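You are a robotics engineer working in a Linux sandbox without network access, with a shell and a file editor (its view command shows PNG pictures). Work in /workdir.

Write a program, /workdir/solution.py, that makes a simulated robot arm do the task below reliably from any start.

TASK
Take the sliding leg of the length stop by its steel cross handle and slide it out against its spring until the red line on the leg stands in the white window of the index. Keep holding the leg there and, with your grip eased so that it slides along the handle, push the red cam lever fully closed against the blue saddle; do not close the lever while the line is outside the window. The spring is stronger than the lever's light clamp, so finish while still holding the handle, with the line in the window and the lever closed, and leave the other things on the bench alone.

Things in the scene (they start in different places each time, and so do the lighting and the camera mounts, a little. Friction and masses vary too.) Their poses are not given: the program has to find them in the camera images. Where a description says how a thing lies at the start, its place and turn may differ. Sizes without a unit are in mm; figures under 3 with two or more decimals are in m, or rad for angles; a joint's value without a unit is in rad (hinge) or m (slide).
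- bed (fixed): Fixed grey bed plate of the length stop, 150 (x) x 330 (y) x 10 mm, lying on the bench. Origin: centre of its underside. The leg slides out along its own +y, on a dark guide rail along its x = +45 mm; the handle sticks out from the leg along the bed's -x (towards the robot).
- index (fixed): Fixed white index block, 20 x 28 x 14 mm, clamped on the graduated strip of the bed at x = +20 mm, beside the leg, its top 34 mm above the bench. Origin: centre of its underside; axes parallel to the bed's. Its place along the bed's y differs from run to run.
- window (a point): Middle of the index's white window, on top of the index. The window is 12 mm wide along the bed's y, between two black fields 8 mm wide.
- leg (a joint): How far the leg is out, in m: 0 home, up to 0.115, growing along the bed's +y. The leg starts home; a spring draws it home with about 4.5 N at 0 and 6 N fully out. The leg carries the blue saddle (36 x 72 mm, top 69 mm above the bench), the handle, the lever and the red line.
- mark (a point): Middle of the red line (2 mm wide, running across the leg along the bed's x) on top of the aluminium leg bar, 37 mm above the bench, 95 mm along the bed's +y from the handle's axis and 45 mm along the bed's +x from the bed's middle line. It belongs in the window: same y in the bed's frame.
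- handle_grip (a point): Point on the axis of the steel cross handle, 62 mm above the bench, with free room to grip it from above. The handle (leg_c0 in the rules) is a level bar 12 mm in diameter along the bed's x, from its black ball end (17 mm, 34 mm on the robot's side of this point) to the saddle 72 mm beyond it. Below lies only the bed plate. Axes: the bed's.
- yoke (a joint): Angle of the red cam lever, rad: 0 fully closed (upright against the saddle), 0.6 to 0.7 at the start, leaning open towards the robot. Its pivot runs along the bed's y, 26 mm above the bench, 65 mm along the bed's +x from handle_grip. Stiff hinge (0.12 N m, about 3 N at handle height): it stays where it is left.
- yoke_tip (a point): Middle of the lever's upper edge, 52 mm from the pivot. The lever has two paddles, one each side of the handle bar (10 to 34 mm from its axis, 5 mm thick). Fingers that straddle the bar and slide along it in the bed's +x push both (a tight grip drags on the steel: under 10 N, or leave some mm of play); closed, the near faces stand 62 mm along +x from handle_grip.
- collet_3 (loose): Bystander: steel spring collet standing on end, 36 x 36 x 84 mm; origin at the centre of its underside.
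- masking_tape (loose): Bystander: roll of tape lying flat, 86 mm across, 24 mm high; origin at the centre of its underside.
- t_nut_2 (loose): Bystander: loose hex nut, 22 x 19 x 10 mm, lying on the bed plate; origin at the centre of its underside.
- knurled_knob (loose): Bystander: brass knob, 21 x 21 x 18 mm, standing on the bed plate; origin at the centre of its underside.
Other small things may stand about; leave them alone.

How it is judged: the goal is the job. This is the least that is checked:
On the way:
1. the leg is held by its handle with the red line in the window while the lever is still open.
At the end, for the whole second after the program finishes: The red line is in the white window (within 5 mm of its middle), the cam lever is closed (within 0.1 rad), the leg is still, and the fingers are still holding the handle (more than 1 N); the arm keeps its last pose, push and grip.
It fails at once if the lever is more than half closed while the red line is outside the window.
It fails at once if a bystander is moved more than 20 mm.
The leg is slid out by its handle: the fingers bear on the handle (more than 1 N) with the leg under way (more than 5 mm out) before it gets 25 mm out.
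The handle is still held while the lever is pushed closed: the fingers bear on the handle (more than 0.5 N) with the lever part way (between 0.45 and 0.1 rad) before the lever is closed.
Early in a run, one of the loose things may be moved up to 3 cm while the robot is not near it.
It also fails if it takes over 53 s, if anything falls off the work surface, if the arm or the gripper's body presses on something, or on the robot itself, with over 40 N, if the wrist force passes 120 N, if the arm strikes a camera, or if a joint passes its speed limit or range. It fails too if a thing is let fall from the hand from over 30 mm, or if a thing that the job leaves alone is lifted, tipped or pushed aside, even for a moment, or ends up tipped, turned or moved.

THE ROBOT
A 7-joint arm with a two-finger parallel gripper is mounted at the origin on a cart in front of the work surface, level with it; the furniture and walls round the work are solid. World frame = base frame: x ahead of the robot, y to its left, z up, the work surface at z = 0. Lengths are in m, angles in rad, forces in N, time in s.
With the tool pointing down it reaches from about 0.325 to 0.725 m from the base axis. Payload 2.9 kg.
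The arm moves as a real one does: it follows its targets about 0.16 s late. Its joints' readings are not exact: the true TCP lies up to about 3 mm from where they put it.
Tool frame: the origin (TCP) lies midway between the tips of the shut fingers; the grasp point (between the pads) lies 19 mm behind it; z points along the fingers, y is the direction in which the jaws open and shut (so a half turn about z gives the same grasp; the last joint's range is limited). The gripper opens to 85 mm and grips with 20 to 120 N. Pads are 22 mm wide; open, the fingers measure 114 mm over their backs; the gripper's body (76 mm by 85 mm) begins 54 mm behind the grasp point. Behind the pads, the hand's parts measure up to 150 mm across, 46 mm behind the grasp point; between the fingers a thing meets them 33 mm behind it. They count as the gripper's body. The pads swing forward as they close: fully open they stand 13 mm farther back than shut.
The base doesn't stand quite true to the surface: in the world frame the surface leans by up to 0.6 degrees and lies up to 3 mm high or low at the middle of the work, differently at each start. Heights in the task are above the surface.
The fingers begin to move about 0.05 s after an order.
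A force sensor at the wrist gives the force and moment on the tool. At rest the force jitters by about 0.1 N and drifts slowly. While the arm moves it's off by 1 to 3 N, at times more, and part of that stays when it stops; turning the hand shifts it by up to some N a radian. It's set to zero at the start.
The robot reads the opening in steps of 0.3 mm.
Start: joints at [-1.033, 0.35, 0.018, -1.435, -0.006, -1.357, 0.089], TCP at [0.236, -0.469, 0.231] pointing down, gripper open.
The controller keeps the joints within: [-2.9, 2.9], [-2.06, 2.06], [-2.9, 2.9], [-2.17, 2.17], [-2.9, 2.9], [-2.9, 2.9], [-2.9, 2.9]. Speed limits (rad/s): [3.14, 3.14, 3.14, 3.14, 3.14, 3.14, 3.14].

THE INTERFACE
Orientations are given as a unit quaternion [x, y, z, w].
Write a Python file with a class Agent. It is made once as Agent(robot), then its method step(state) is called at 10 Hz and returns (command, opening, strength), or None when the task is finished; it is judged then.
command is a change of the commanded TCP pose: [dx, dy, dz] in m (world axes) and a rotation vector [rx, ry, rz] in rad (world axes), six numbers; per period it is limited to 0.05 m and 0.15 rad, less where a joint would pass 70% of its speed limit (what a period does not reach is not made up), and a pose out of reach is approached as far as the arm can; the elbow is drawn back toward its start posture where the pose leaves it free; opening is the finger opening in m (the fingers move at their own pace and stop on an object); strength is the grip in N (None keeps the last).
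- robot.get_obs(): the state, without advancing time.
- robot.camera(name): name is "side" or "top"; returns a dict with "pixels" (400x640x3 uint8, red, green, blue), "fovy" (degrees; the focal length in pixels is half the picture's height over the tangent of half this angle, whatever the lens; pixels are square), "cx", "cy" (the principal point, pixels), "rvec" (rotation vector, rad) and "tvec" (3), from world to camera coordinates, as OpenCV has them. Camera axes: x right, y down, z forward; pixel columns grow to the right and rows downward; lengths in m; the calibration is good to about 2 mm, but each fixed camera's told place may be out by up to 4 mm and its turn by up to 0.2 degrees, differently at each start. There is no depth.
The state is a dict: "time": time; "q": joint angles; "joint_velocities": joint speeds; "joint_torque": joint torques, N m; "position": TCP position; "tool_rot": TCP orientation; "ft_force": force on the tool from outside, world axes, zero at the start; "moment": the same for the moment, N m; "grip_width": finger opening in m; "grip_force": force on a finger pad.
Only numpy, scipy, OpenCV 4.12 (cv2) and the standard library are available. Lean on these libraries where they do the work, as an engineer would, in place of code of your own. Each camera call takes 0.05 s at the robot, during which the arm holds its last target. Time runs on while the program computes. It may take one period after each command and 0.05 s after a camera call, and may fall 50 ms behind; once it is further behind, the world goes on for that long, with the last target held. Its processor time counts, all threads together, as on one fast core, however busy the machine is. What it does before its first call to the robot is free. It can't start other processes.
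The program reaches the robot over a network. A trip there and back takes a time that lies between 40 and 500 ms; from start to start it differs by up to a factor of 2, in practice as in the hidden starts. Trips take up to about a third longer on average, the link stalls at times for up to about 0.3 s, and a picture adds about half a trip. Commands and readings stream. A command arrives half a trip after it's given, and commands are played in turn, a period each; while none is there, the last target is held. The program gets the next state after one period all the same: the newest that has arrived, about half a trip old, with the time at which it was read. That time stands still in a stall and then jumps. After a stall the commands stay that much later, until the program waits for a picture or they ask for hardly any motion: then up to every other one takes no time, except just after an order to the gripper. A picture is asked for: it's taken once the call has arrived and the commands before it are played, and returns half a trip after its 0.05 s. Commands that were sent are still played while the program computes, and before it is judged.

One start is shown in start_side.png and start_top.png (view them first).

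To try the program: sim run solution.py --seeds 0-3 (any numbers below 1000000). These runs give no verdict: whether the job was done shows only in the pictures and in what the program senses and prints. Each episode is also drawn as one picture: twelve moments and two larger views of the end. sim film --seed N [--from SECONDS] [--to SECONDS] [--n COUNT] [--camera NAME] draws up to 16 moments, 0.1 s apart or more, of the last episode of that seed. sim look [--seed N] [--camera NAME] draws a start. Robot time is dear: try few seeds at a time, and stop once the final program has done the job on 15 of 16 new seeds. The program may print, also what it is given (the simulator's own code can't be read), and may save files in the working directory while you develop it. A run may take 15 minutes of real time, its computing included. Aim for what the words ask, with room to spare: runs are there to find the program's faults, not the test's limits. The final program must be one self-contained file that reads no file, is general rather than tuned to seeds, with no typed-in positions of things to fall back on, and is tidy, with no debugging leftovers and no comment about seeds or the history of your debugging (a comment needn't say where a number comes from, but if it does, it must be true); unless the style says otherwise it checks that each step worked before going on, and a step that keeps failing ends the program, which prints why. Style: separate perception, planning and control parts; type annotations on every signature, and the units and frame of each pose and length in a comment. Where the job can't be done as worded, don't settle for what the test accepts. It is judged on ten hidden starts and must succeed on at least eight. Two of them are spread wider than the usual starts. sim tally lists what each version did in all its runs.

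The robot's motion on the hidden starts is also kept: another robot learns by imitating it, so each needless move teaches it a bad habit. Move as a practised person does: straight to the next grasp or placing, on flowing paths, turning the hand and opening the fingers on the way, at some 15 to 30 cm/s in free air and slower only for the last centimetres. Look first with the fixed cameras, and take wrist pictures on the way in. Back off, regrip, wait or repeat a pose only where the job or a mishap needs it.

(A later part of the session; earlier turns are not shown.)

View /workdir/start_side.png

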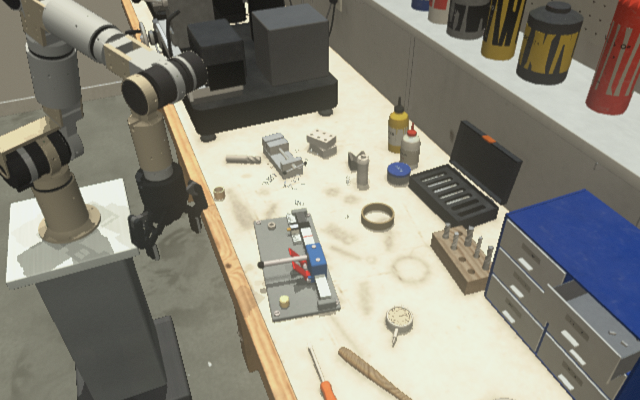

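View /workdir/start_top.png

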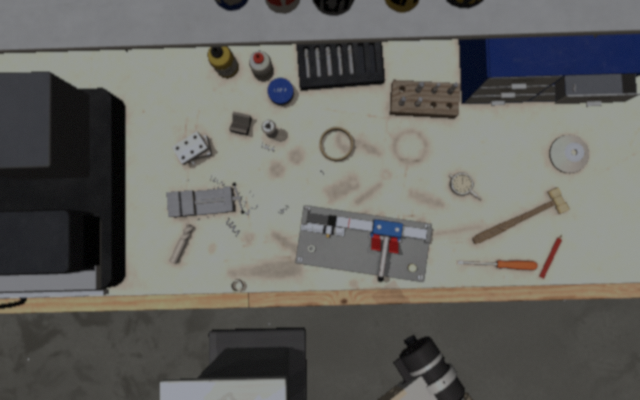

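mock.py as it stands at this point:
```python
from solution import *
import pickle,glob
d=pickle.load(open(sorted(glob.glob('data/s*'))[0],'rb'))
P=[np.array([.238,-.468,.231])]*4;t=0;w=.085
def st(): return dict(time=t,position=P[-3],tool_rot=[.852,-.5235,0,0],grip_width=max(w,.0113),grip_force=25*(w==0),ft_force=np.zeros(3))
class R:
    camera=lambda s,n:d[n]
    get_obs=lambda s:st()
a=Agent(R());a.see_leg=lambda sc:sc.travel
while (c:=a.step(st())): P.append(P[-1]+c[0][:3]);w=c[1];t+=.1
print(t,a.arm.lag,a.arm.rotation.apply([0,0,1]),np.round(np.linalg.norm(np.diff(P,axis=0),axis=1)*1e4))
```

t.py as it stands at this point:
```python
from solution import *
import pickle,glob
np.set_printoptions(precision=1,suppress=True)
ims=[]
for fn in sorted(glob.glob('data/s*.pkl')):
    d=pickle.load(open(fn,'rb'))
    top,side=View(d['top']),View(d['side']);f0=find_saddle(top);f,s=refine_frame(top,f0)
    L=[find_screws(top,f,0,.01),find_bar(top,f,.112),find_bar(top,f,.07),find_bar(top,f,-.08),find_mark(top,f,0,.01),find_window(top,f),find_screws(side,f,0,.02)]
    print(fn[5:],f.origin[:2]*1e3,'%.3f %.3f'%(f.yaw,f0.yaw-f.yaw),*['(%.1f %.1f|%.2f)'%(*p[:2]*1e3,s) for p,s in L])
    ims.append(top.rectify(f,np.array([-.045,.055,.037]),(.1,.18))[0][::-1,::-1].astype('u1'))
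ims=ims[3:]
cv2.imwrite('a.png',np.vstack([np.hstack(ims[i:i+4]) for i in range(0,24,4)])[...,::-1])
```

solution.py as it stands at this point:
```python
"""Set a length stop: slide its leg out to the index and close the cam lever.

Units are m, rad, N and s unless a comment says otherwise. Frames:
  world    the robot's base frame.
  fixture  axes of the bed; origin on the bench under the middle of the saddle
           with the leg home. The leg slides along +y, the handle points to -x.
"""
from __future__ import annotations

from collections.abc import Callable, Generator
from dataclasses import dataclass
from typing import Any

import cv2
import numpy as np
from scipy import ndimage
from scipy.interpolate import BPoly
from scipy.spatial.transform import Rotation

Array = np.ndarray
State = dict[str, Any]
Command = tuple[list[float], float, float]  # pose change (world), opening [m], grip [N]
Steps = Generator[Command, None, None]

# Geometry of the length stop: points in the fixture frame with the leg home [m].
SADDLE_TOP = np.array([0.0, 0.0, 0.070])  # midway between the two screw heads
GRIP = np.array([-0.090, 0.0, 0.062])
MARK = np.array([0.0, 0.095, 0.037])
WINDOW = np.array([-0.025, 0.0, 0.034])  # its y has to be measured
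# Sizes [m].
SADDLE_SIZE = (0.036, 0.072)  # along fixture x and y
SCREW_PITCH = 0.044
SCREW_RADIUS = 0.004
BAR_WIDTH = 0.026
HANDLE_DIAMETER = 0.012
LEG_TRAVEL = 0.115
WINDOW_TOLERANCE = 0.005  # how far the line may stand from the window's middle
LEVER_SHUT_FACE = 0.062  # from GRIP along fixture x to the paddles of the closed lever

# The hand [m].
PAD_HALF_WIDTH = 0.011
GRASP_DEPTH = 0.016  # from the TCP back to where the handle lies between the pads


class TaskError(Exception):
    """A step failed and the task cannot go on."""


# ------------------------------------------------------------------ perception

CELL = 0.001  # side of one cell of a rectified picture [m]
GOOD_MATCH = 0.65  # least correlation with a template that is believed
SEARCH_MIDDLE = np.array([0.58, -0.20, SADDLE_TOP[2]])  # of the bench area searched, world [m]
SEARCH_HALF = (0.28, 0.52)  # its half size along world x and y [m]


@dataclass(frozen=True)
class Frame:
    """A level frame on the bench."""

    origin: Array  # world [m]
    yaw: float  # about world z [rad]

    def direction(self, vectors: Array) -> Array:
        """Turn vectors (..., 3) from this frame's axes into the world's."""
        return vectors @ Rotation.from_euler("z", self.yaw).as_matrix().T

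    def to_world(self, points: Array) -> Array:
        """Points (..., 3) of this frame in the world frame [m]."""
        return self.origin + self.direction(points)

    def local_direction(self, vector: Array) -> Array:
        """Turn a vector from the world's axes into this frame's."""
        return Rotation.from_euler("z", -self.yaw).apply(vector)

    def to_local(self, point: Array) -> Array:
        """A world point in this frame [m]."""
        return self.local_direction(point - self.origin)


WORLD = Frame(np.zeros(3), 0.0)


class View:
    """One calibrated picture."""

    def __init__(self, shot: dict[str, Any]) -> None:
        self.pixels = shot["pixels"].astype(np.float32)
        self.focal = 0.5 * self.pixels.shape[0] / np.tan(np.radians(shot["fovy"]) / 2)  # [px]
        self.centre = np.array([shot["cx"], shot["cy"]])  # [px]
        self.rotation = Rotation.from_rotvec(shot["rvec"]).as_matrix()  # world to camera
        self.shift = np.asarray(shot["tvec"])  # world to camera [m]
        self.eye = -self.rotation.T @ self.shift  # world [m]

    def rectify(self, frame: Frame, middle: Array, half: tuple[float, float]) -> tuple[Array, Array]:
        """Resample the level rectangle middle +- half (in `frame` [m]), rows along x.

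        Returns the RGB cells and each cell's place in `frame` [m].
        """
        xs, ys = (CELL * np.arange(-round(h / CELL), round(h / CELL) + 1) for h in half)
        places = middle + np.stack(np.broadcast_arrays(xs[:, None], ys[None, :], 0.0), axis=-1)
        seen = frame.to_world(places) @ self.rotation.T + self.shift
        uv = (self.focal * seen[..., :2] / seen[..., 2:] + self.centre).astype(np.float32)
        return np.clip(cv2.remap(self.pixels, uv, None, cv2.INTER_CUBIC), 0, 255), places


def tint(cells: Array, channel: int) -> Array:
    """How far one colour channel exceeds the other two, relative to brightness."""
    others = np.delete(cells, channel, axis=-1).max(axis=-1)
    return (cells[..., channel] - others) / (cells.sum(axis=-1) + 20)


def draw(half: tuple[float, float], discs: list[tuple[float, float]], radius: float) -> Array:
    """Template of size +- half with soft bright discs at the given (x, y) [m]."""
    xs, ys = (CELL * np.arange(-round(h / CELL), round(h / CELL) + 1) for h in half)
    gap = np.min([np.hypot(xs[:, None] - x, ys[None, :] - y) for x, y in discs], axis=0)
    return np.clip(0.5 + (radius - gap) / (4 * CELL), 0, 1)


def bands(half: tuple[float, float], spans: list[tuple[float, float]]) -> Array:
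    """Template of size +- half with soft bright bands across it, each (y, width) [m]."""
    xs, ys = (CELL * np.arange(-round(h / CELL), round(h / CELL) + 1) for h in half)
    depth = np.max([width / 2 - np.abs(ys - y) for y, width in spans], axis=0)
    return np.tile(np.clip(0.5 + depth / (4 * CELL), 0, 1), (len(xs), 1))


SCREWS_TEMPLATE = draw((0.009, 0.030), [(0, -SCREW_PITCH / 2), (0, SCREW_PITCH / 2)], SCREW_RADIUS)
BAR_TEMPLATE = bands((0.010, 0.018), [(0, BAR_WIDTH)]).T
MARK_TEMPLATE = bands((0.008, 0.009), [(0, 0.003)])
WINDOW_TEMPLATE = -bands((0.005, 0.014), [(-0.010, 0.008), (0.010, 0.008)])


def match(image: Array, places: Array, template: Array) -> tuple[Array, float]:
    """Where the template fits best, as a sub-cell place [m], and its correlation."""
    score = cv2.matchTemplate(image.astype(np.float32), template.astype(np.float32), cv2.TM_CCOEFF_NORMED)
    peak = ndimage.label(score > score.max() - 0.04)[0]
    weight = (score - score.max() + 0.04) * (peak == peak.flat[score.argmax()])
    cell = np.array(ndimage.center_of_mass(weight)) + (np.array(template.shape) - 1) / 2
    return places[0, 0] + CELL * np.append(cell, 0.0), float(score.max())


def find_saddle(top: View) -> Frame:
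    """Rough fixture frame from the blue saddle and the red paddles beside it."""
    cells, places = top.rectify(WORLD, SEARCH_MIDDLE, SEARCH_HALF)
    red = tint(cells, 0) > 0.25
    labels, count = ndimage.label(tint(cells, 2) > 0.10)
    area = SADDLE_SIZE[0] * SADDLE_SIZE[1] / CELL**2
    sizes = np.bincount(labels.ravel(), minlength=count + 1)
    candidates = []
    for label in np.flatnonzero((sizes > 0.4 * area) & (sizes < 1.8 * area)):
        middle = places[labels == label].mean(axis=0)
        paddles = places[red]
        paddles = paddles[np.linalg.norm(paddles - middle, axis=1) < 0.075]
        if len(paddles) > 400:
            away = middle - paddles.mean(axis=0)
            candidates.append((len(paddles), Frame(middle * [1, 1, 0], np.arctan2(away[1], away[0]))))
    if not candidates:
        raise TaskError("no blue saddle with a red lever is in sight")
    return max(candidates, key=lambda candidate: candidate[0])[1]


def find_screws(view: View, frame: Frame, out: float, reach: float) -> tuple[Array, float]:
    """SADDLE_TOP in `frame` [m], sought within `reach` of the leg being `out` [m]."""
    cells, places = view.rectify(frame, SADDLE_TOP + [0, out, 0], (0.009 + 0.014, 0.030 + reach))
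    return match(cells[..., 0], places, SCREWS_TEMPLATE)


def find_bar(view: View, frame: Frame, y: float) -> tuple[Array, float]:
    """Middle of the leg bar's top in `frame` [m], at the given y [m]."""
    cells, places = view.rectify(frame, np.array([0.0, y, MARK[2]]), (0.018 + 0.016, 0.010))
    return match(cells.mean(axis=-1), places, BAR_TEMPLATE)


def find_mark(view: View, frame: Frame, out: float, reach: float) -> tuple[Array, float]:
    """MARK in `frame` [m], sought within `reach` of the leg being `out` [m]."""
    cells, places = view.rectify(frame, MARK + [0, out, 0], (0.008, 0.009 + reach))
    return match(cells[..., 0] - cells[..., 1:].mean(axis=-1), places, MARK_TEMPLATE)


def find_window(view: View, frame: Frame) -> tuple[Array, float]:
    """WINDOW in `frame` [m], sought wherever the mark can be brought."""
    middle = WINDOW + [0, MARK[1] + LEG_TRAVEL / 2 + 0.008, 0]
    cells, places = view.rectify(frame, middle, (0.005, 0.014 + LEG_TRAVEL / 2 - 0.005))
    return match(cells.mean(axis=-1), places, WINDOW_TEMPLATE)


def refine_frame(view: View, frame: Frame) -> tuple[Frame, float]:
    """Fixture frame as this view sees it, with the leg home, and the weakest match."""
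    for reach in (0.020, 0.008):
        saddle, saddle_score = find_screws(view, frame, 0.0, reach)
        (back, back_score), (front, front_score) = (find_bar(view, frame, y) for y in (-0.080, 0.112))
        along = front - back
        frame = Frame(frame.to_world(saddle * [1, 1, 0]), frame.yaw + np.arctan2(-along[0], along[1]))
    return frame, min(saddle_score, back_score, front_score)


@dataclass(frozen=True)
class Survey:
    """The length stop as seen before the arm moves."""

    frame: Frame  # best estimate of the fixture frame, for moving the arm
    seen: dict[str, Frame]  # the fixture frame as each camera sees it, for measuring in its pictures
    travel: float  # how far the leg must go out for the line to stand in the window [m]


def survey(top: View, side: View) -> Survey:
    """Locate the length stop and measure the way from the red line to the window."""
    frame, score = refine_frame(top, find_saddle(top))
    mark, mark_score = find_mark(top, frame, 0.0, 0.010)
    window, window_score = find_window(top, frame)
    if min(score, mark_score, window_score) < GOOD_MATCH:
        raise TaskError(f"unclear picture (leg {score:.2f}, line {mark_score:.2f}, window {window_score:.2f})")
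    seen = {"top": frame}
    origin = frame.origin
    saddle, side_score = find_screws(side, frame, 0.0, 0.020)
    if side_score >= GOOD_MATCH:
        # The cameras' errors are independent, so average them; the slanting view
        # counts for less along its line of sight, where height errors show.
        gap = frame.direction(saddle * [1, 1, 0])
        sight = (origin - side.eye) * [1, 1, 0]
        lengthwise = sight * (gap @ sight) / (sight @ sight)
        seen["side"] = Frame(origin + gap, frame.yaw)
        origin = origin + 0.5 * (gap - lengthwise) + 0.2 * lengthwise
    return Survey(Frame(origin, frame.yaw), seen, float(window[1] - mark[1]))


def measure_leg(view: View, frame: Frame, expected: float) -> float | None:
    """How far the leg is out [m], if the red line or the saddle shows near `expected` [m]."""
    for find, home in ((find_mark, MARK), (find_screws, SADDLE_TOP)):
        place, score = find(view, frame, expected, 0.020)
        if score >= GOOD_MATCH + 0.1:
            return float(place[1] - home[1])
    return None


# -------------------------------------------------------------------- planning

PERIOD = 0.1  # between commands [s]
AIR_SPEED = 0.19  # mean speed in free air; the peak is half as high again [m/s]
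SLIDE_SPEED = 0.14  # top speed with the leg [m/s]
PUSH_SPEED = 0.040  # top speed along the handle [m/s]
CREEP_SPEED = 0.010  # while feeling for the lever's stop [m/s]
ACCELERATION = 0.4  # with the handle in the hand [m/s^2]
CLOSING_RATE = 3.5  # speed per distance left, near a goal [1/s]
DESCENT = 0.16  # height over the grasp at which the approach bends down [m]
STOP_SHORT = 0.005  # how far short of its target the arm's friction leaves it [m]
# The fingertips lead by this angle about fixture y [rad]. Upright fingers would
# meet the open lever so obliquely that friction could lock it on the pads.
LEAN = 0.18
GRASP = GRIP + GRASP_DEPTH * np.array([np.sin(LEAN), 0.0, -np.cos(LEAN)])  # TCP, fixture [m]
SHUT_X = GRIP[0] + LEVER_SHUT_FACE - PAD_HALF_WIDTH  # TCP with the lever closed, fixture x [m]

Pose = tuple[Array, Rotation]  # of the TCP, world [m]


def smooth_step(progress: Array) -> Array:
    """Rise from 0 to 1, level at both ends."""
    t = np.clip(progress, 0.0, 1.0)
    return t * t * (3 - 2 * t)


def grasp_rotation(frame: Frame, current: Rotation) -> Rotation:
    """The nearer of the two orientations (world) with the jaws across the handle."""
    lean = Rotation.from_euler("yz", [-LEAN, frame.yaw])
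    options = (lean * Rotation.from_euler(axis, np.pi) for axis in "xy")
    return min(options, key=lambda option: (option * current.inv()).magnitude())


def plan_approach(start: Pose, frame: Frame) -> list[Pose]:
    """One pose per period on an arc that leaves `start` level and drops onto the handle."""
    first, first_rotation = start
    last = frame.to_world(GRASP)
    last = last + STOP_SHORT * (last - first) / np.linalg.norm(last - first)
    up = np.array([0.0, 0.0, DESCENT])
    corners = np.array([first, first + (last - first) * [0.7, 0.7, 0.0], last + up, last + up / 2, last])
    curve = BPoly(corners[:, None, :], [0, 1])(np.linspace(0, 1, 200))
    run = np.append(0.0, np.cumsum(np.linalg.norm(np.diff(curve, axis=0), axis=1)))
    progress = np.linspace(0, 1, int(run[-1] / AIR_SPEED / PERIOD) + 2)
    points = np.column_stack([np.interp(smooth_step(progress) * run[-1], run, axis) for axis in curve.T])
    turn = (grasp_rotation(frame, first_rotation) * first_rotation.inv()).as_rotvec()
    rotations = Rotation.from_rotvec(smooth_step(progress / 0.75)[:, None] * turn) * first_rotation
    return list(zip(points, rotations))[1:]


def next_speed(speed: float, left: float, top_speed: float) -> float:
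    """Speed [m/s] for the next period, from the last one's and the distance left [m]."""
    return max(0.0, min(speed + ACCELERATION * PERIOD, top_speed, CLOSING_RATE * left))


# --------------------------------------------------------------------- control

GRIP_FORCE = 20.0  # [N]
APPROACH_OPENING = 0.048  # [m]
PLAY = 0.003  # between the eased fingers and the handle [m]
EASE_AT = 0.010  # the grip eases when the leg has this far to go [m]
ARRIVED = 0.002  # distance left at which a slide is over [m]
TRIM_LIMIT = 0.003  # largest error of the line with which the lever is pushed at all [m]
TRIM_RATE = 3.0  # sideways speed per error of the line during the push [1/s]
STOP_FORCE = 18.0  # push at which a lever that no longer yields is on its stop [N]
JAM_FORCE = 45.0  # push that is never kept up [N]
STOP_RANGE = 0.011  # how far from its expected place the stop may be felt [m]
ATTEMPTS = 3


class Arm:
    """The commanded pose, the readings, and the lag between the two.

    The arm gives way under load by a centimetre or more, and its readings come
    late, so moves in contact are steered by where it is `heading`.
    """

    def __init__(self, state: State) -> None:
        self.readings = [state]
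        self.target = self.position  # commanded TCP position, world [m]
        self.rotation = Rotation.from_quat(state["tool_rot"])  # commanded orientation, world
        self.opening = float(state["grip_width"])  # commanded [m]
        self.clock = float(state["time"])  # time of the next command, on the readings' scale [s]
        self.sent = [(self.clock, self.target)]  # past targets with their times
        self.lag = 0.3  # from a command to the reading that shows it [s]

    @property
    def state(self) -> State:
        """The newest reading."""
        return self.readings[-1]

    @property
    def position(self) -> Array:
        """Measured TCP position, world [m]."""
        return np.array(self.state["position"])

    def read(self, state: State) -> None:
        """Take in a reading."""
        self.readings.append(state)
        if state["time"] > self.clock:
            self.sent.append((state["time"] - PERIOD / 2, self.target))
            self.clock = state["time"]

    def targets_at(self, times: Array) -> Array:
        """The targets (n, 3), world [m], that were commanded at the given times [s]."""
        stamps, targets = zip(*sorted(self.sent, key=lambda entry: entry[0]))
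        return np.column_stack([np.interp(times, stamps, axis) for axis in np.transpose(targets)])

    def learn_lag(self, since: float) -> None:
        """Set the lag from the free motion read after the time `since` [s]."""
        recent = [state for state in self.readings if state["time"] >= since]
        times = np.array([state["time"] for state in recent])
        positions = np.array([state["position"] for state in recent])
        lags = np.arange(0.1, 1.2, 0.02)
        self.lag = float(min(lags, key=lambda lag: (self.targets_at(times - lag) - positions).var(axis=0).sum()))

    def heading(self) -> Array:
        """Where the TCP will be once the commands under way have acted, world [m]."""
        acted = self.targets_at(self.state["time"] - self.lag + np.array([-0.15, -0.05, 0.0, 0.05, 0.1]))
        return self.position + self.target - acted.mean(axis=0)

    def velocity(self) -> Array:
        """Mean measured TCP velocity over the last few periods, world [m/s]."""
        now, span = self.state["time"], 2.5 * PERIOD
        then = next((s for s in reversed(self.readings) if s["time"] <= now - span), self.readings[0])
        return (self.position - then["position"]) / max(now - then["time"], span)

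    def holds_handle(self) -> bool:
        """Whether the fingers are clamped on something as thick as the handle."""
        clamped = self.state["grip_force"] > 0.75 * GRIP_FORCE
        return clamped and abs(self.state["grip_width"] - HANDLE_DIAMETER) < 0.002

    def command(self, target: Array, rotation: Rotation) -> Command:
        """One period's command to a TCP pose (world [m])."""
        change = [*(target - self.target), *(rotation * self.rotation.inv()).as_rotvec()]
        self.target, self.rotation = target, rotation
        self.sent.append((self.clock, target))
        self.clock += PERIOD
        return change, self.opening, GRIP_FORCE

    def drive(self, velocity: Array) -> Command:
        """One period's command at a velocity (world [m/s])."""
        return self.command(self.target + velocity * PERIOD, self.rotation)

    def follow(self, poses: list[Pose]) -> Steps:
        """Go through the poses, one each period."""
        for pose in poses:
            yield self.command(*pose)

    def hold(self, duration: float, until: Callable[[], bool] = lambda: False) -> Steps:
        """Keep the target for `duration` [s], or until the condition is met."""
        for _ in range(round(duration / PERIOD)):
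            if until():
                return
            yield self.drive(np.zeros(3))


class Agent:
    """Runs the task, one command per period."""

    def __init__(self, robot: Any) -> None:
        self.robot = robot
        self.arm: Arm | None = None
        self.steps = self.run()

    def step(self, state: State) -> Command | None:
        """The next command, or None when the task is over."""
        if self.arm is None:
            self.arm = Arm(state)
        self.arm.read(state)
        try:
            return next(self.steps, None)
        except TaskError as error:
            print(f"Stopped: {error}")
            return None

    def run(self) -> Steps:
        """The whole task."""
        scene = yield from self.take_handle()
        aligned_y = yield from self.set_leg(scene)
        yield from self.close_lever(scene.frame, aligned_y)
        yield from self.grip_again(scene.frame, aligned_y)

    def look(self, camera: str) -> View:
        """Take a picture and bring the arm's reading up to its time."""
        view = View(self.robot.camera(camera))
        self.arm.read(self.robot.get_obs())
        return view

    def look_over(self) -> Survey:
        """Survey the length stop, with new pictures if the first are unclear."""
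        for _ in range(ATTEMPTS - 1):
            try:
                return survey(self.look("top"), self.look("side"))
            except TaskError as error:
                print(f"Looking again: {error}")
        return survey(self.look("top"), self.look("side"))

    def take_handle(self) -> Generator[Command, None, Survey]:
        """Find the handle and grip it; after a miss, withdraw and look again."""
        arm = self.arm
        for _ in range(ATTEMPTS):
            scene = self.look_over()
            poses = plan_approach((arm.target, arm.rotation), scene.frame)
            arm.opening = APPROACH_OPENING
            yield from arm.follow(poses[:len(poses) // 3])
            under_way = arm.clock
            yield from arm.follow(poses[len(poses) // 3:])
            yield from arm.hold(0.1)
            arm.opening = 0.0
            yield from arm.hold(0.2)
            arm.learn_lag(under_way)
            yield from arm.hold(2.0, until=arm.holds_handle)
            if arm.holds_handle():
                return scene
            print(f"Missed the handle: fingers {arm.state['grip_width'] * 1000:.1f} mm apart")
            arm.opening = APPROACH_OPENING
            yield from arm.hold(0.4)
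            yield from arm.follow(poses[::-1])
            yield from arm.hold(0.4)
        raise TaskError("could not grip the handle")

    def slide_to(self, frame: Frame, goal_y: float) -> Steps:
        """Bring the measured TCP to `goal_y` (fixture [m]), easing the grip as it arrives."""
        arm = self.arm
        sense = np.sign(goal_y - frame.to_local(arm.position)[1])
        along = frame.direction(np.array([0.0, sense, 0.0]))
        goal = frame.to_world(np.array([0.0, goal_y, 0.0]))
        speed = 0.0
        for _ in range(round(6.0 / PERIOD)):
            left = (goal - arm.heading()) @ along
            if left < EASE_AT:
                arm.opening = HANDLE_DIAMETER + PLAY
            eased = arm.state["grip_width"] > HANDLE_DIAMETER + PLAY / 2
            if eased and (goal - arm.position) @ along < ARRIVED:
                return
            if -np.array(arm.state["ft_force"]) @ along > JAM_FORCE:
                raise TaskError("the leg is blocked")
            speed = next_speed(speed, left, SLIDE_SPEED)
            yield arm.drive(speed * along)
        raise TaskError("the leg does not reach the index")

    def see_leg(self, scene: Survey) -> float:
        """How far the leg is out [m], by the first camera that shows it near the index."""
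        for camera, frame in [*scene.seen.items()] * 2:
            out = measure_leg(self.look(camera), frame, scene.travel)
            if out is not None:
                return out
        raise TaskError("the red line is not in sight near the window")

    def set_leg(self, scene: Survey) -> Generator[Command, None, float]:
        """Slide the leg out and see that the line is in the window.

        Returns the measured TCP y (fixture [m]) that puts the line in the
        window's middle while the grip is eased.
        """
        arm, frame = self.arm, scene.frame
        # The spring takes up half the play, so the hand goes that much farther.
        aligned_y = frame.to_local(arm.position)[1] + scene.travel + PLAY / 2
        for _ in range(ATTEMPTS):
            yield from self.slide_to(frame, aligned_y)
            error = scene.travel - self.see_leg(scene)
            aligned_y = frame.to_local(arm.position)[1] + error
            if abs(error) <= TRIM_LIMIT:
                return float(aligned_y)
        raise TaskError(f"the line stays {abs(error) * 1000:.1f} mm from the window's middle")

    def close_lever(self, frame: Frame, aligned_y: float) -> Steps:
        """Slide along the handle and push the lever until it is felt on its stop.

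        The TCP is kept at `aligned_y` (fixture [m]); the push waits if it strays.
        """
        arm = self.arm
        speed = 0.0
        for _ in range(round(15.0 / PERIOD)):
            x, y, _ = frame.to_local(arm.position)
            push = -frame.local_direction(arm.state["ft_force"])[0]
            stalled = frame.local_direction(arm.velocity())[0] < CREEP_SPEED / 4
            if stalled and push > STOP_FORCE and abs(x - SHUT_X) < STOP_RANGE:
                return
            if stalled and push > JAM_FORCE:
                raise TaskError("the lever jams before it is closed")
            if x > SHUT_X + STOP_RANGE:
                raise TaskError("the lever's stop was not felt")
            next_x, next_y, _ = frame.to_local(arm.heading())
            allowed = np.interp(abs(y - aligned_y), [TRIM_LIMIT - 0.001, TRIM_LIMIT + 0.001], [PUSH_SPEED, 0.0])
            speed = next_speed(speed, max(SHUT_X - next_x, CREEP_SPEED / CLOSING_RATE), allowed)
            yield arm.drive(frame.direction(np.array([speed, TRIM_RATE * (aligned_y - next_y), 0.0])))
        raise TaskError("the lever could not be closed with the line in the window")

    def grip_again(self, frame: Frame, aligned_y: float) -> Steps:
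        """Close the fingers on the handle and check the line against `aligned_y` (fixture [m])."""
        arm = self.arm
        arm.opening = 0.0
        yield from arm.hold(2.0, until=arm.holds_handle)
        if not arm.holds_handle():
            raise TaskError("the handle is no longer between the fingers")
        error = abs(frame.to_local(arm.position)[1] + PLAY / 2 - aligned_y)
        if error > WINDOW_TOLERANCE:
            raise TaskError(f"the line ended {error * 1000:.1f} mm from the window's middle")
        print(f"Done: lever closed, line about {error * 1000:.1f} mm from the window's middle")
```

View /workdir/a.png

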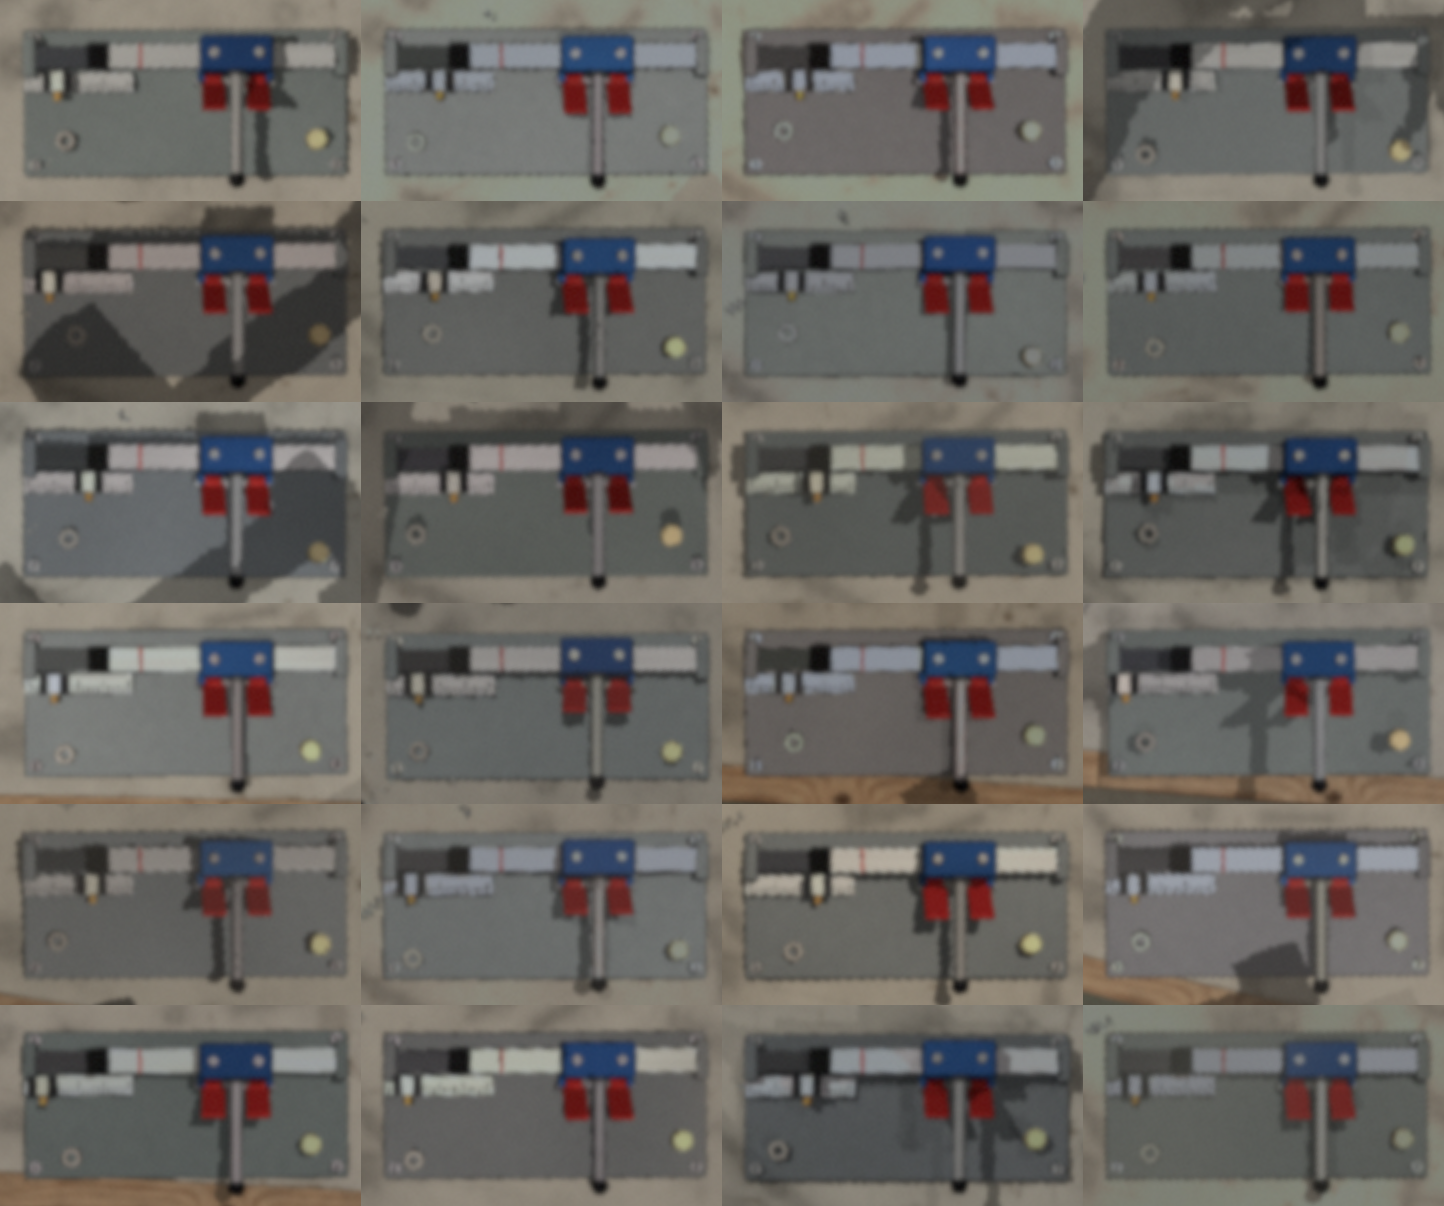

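```bash
cd /workdir; cp solution.py old.py; python3 - <<'E'
s=open('solution.py').read()
def R(a,b):
    global s
    assert s.count(a)==1,a
    s=s.replace(a,b)
def cut(a,b,new):
    global s
    i=s.index(a);j=s.index(b,i);s=s[:i]+new+s[j:]
R('BAR_WIDTH = 0.026\n','')
R('BAR_TEMPLATE = bands((0.010, 0.018), [(0, BAR_WIDTH)]).T','SCREW_TEMPLATE = discs((0.008, 0.008), [(0, 0)], SCREW_RADIUS)')
R('SCREWS_TEMPLATE = draw(','SADDLE_TEMPLATE = discs(');s=s.replace('SCREWS_TEMPLATE','SADDLE_TEMPLATE')
R('def draw(half: tuple[float, float], discs:','def discs(half: tuple[float, float], centres:');R('for x, y in discs]','for x, y in centres]')
cut('def find_bar','def find_mark','''def find_screw(view: View, frame: Frame, near: Array) -> tuple[Array, float]:
    """One screw head of the saddle, sought close to `near`, both in `frame` [m]."""
    cells, places = view.rectify(frame, near, (0.014, 0.014))
    return match(cells[..., 0], places, SCREW_TEMPLATE)


''')
cut('    for reach in (0.020, 0.008)','\n\n@dataclass(frozen=True)\nclass Survey','''    half_pitch = np.array([0.0, SCREW_PITCH / 2, 0.0])
    for _ in range(2):
        middle, _ = find_screws(view, frame, 0.0, 0.015)
        back, back_score = find_screw(view, frame, middle - half_pitch)
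        front, front_score = find_screw(view, frame, middle + half_pitch)
        along = front - back
        origin = frame.to_world((front + back) / 2 * [1, 1, 0])
        frame = Frame(origin, frame.yaw + np.arctan2(-along[0], along[1]))
    return frame, min(back_score, front_score)
''')
R('(leg {score:.2f}','(saddle {score:.2f}')
R('tint(cells, 0) > 0.25','tint(cells, 0) > 0.17');R('tint(cells, 2) > 0.10','tint(cells, 2) > 0.08')
R('find_screws(side, frame, 0.0, 0.020)','find_screws(side, frame, 0.0, 0.025)')
# control
R('''TRIM_LIMIT = 0.003  # largest error of the line with which the lever is pushed at all [m]
''','''AIM_PAST = 0.0012  # beyond the window's middle, as pushing the lever draws the hand back [m]
TRIM_FREELY = 0.0025  # error of the line above which the push slows down [m]
TRIM_LIMIT = 0.004  # and above which it waits [m]
''')
R('STOP_RANGE = 0.011','STOP_RANGE = 0.014');R('CLOSING_RATE = 3.5','CLOSING_RATE = 3.2')
R('''        self.sent = [(self.clock, self.target)]  # past targets with their times
''','''        self.backlog = 0.0  # how much later commands are played since the link stalled [s]
        self.sent = [(self.clock, self.target)]  # past targets with their times
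''')
cut('        if state["time"] > self.clock:','    def targets_at','''        age = self.clock - state["time"]
        if age < 0:
            self.sent.append((state["time"] + self.backlog - PERIOD / 2, self.target))
            self.clock = state["time"]
        elif age > 0.7 * PERIOD:
            self.backlog = max(self.backlog, age + PERIOD / 2)

    def catch_up(self, state: State) -> None:
        """Take in the reading that follows a picture, when no command is waiting."""
        self.backlog = 0.0
        self.read(state)

''')
R('self.sent.append((self.clock, target))','self.sent.append((self.clock + self.backlog, target))')
R('self.arm.read(self.robot.get_obs())','self.arm.catch_up(self.robot.get_obs())')
R('self.slide_to(frame, aligned_y)','self.slide_to(frame, aligned_y + AIM_PAST)')
R('[TRIM_LIMIT - 0.001, TRIM_LIMIT + 0.001]','[TRIM_FREELY, TRIM_LIMIT]')
R('''            yield arm.drive(frame.direction(np.array([speed, TRIM_RATE * (aligned_y - next_y), 0.0])))''','''            trim = TRIM_RATE * (aligned_y + AIM_PAST - next_y)
            yield arm.drive(frame.direction(np.array([speed, trim, 0.0])))''')
open('solution.py','w').write(s)
E
cat > t.py <<'E'
from solution import *
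import pickle,glob,old
np.set_printoptions(precision=1,suppress=True)
for fn in sorted(glob.glob('data/s*.pkl')):
    d=pickle.load(open(fn,'rb'))
    top,side=View(d['top']),View(d['side']);f0=find_saddle(top);f,s=refine_frame(top,f0);g,_=old.refine_frame(top,f);sc=survey(top,side)
    tb=np.median(tint(top.rectify(f,SADDLE_TOP,(.012,.012))[0],2));tr=np.median(tint(top.rectify(f,np.array([-.045,.022,.06]),(.008,.008))[0],0))
    tp=np.median(tint(top.rectify(f,np.array([-.08,.08,.01]),(.02,.02))[0],2))
    # harsher lighting variants
    out=[]
    for gain,haze in(((.6,.6,.6),0),((1.15,1,.8),15),((.85,1,1.15),15),((.8,.8,.8),35),((1.7,1.7,1.7),0)):
        e=dict(d['top']);e['pixels']=np.clip(e['pixels']*np.array(gain)+haze+np.random.randn(400,640,3)*2,0,255).astype('u1')
        try: q=survey(View(e),side);out.append('%.1f/%.3f'%((q.travel-sc.travel)*1e3,q.frame.yaw-f.yaw))
        except TaskError as x: out.append('FAIL'+str(x)[:9])
    print('rough %.3f vs bar %.4f'%(f0.yaw-f.yaw,f.yaw-g.yaw),'%.2f  blue %.2f plate %.2f red %.2f travel %.1f'%(s,tb,tp,tr,sc.travel*1e3),*out)
E
python3 t.py; python3 mock.py
```

```text
rough -0.009 vs bar 0.0031 0.91  blue 0.18 plate -0.01 red 0.47 travel 94.9 0.2/0.004 FAILno blue s 0.2/0.007 -0.1/-0.002 0.1/-0.002
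rough -0.013 vs bar 0.0031 0.91  blue 0.19 plate -0.00 red 0.47 travel 65.6 0.1/0.001 FAILno blue s 0.4/0.001 0.5/-0.002 0.0/-0.002
rough -0.016 vs bar -0.0003 0.92  blue 0.16 plate -0.01 red 0.48 travel 65.9 -0.2/-0.001 FAILno blue s -0.2/-0.002 -0.0/-0.001 -0.0/0.001
rough -0.026 vs bar 0.0077 0.90  blue 0.18 plate -0.01 red 0.47 travel 83.9 0.4/0.006 FAILno blue s -0.1/-0.003 0.0/0.004 -0.0/0.001
rough -0.013 vs bar 0.0017 0.92  blue 0.17 plate -0.01 red 0.50 travel 62.5 0.0/0.004 FAILno blue s -0.1/-0.003 0.0/-0.001 0.0/0.000
rough -0.036 vs bar 0.0061 0.93  blue 0.18 plate -0.02 red 0.48 travel 63.3 -0.0/0.002 FAILno blue s -0.1/-0.009 -0.1/-0.001 0.1/0.000
rough -0.033 vs bar 0.0101 0.91  blue 0.18 plate -0.01 red 0.46 travel 48.5 -0.3/0.002 FAILno blue s 0.1/-0.000 -0.2/-0.007 -0.0/-0.003
rough -0.000 vs bar 0.0060 0.91  blue 0.17 plate -0.01 red 0.48 travel 91.9 -0.4/0.001 FAILno blue s 0.0/0.002 0.1/0.008 0.0/0.001
rough -0.032 vs bar 0.0065 0.92  blue 0.18 plate -0.01 red 0.47 travel 67.2 -0.1/-0.005 FAILno blue s -0.2/-0.009 -0.2/0.001 0.0/0.001
rough -0.046 vs bar 0.0058 0.93  blue 0.20 plate -0.01 red 0.49 travel 70.9 -0.1/0.001 0.4/0.000 -0.2/-0.002 0.1/-0.008 -0.3/-0.005
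rough -0.015 vs bar 0.0079 0.92  blue 0.18 plate -0.01 red 0.49 travel 73.1 0.0/0.003 FAILno blue s 0.0/-0.000 -0.3/-0.004 0.1/0.001
rough 0.000 vs bar -0.0043 0.92  blue 0.18 plate 0.01 red 0.47 travel 51.9 0.1/-0.002 FAILno blue s -0.0/-0.001 0.1/0.007 -0.1/-0.001
rough -0.007 vs bar -0.0038 0.91  blue 0.18 plate -0.01 red 0.46 travel 48.0 -0.0/0.000 FAILno blue s -0.0/-0.001 0.1/0.006 0.0/0.003
rough -0.024 vs bar 0.0028 0.93  blue 0.12 plate -0.01 red 0.33 travel 46.5 0.0/-0.004 FAILno blue s -0.2/-0.001 FAILno blue s 0.0/0.000
rough -0.028 vs bar 0.0033 0.92  blue 0.19 plate -0.01 red 0.49 travel 69.6 -0.2/0.003 FAILno blue s 0.3/0.004 -0.3/-0.001 -0.1/0.001
rough -0.003 vs bar 0.0051 0.92  blue 0.17 plate -0.01 red 0.48 travel 87.3 -0.1/0.001 FAILno blue s 0.1/0.004 0.1/0.002 0.1/0.001
rough -0.005 vs bar -0.0070 0.91  blue 0.15 plate -0.00 red 0.34 travel 83.8 0.3/0.003 FAILno blue s -0.1/-0.002 FAILno blue s 0.0/0.003
rough -0.025 vs bar -0.0004 0.92  blue 0.17 plate -0.03 red 0.49 travel 73.7 0.2/0.003 FAILno blue s 0.1/0.003 -0.2/-0.003 0.0/0.001
rough -0.002 vs bar 0.0066 0.92  blue 0.18 plate -0.00 red 0.47 travel 100.0 -0.0/0.001 FAILno blue s 0.1/0.001 0.1/0.000 0.0/-0.001
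rough -0.009 vs bar 0.0042 0.95  blue 0.11 plate -0.01 red 0.28 travel 48.7 0.2/0.005 FAILno blue s FAILno blue s FAILno blue s -0.2/0.000
rough -0.042 vs bar 0.0099 0.93  blue 0.14 plate -0.00 red 0.32 travel 90.5 -0.2/-0.009 FAILno blue s 0.1/-0.001 -0.4/-0.009 -0.1/-0.001
rough -0.044 vs bar 0.0053 0.93  blue 0.17 plate -0.02 red 0.48 travel 45.1 0.1/0.008 FAILno blue s 0.1/0.001 -0.0/-0.002 0.1/0.001
rough -0.029 vs bar 0.0117 0.94  blue 0.13 plate -0.01 red 0.29 travel 90.4 -0.6/-0.009 FAILno blue s 0.1/0.002 FAILno blue s -0.1/-0.002
rough -0.020 vs bar 0.0009 0.90  blue 0.18 plate -0.01 red 0.48 travel 98.0 0.4/0.003 FAILno blue s -0.0/-0.006 -0.0/0.001 -0.0/0.000
rough -0.010 vs bar -0.0024 0.91  blue 0.19 plate -0.01 red 0.48 travel 94.1 0.4/-0.005 FAILno blue s 0.3/0.006 0.2/0.003 0.0/0.002
rough -0.011 vs bar -0.0002 0.93  blue 0.18 plate 0.00 red 0.48 travel 55.7 0.0/0.001 FAILno blue s -0.2/0.000 0.1/0.003 -0.0/-0.002
rough -0.085 vs bar 0.0128 0.92  blue 0.12 plate -0.01 red 0.30 travel 88.9 -0.0/-0.007 FAILno blue s -0.2/-0.007 FAILno blue s -0.0/-0.000
Stopped: the lever's stop was not felt
7.499999999999989 0.30000000000000004 [ 0.1713256  -0.05195314 -0.98384369] [  0.   0.   0.  23.  67. 106. 141. 172. 199. 222. 240. 255. 265. 271.
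 273. 271. 265. 254. 240. 222. 199. 172. 141. 106.  67.  23.   0.   0.
   0.  40.  80. 120. 140. 140. 140.  97.  65.  40.  29.  21.  17.  13.
   9.   7.   5.   3.  40.  40.  40.  40.  40.  40.  40.  40.  40.  29.
  20.  13.  10.  10.  10.  10.  10.  10.  10.  10.  10.  10.  10.  10.
  10.  10.  10.  10.  10.  10.  10.  10.]
```

```bash
cd /workdir; python3 - <<'E'
s=open('solution.py').read()
def cut(a,b,new):
    global s
    i=s.index(a);j=s.index(b,i);s=s[:i]+new+s[j:]
cut('def tint','def discs','''def tint(cells: Array, more: int, less: int) -> Array:
    """How far colour channel `more` exceeds channel `less`, relative to brightness."""
    return (cells[..., more] - cells[..., less]) / (cells.sum(axis=-1) + 20)


''')
cut('    red = tint(cells, 0)','def find_screws','''    blueness, redness = tint(cells, 2, 0), tint(cells, 0, 1)
    area = SADDLE_SIZE[0] * SADDLE_SIZE[1] / CELL**2
    for level in (0.16, 0.11, 0.07, 0.04):  # haze and warm light weaken the colours
        red = places[redness > max(level, 0.14)]
        labels, _ = ndimage.label(blueness > level)
        sizes = np.bincount(labels.ravel())
        for label in np.flatnonzero((sizes > 0.7 * area) & (sizes < 1.8 * area)):
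            middle = places[labels == label].mean(axis=0)
            paddles = red[np.linalg.norm(red - middle, axis=1) < 0.075]
            if len(paddles) > 0.3 * area:
                away = middle - paddles.mean(axis=0)
                return Frame(middle * [1, 1, 0], np.arctan2(away[1], away[0]))
    raise TaskError("no blue saddle with a red lever is in sight")


''')
open('solution.py','w').write(s)
E
sed -i 's/\[0\],2))/[0],2,0))/g; s/\[0\],0))/[0],0,1))/' t.py; python3 t.py
```

```text
rough -0.020 vs bar 0.0065 0.91  blue 0.30 plate -0.00 red 0.47 travel 95.0 -0.3/0.000 0.0/0.001 0.0/-0.003 0.1/0.001 0.1/-0.002
rough -0.006 vs bar 0.0013 0.91  blue 0.31 plate -0.00 red 0.47 travel 65.6 0.6/0.004 -0.1/0.001 0.5/0.005 -0.1/0.001 -0.1/0.004
rough -0.015 vs bar -0.0012 0.92  blue 0.28 plate -0.01 red 0.48 travel 65.9 0.1/0.003 0.1/0.000 -0.1/0.007 -0.0/0.001 -0.1/-0.001
rough -0.033 vs bar 0.0095 0.90  blue 0.30 plate -0.00 red 0.47 travel 83.9 -0.2/-0.006 0.0/0.001 -0.0/-0.002 -0.1/0.001 -0.1/-0.002
rough -0.011 vs bar 0.0012 0.92  blue 0.30 plate 0.00 red 0.50 travel 62.5 0.0/0.002 0.0/-0.000 0.0/0.006 -0.1/0.000 0.0/-0.001
rough -0.034 vs bar 0.0063 0.93  blue 0.30 plate -0.02 red 0.48 travel 63.3 -0.2/-0.006 -0.2/-0.009 -0.0/-0.002 -0.5/0.000 0.0/-0.001
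rough -0.032 vs bar 0.0101 0.91  blue 0.30 plate 0.00 red 0.46 travel 48.5 0.1/0.004 0.1/0.001 0.1/0.002 0.0/-0.002 0.0/-0.000
rough -0.007 vs bar 0.0083 0.91  blue 0.29 plate -0.01 red 0.48 travel 92.0 -0.1/-0.004 -0.0/-0.001 -0.0/-0.001 -0.0/-0.002 -0.2/-0.000
rough -0.037 vs bar 0.0080 0.92  blue 0.30 plate -0.00 red 0.47 travel 67.2 0.1/0.002 -0.0/-0.002 -0.4/-0.010 -0.0/0.003 -0.3/-0.002
rough -0.045 vs bar 0.0056 0.93  blue 0.32 plate 0.00 red 0.49 travel 70.8 -0.1/-0.001 0.1/0.002 0.1/-0.006 0.0/-0.009 -0.1/0.001
rough -0.016 vs bar 0.0082 0.92  blue 0.31 plate 0.00 red 0.49 travel 73.1 0.1/0.002 -0.1/-0.005 0.2/0.005 0.2/0.003 0.1/0.003
rough -0.003 vs bar -0.0057 0.92  blue 0.31 plate 0.02 red 0.47 travel 51.9 0.0/0.005 0.5/0.006 0.2/0.001 0.3/0.005 -0.1/-0.000
rough -0.006 vs bar -0.0040 0.91  blue 0.30 plate -0.00 red 0.46 travel 48.0 0.1/0.004 0.0/0.002 -0.1/-0.000 -0.2/-0.001 0.0/0.001
rough -0.030 vs bar 0.0044 0.93  blue 0.20 plate -0.00 red 0.33 travel 46.5 -0.4/-0.009 FAILno blue s 0.0/-0.001 0.0/0.000 0.0/0.000
rough -0.030 vs bar 0.0041 0.92  blue 0.31 plate -0.00 red 0.49 travel 69.7 0.0/0.003 -0.2/-0.003 -0.1/0.003 0.2/-0.000 0.1/-0.001
rough -0.007 vs bar 0.0060 0.92  blue 0.30 plate -0.00 red 0.48 travel 87.3 0.1/0.004 0.4/0.000 0.5/0.007 0.0/0.004 -0.0/0.000
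rough -0.019 vs bar -0.0036 0.91  blue 0.23 plate 0.01 red 0.34 travel 83.9 0.4/0.001 FAILno blue s 0.1/0.006 -0.1/-0.002 -0.1/-0.005
rough -0.018 vs bar -0.0012 0.92  blue 0.29 plate -0.03 red 0.49 travel 73.7 -0.0/0.003 -0.2/-0.003 0.1/0.003 0.1/0.002 0.0/-0.001
rough -0.004 vs bar 0.0031 0.92  blue 0.30 plate 0.01 red 0.47 travel 99.9 0.1/0.008 0.0/0.001 -0.0/-0.002 0.1/0.008 -0.0/-0.001
rough -0.006 vs bar 0.0042 0.95  blue 0.19 plate -0.01 red 0.28 travel 48.7 -0.2/0.003 FAILno blue s -0.1/0.002 -0.2/0.003 -0.1/-0.001
rough -0.047 vs bar 0.0070 0.93  blue 0.23 plate 0.00 red 0.32 travel 90.4 0.1/0.003 FAILno blue s -0.1/-0.007 -0.4/-0.009 -0.2/0.003
rough -0.046 vs bar 0.0054 0.93  blue 0.28 plate -0.02 red 0.48 travel 45.1 0.3/0.006 0.3/0.009 0.0/0.002 0.1/0.005 0.0/-0.000
rough -0.034 vs bar 0.0134 0.94  blue 0.21 plate -0.01 red 0.29 travel 90.5 -0.5/-0.000 FAILno blue s -0.4/-0.011 -0.5/-0.003 0.0/0.001
rough -0.017 vs bar 0.0000 0.90  blue 0.30 plate 0.01 red 0.48 travel 98.0 0.5/0.006 -0.0/0.002 0.3/0.002 -0.1/-0.000 0.0/-0.000
rough -0.016 vs bar -0.0006 0.91  blue 0.31 plate -0.01 red 0.48 travel 94.1 0.0/0.000 0.4/-0.001 -0.0/-0.004 -0.0/-0.002 0.1/0.000
rough -0.014 vs bar 0.0000 0.93  blue 0.31 plate 0.02 red 0.48 travel 55.7 0.0/-0.003 -0.1/-0.002 -0.2/-0.005 -0.2/-0.001 0.1/0.002
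rough -0.078 vs bar 0.0117 0.92  blue 0.19 plate -0.01 red 0.30 travel 88.9 -0.1/-0.009 FAILno blue s -0.0/-0.002 0.0/-0.001 0.0/0.001
```

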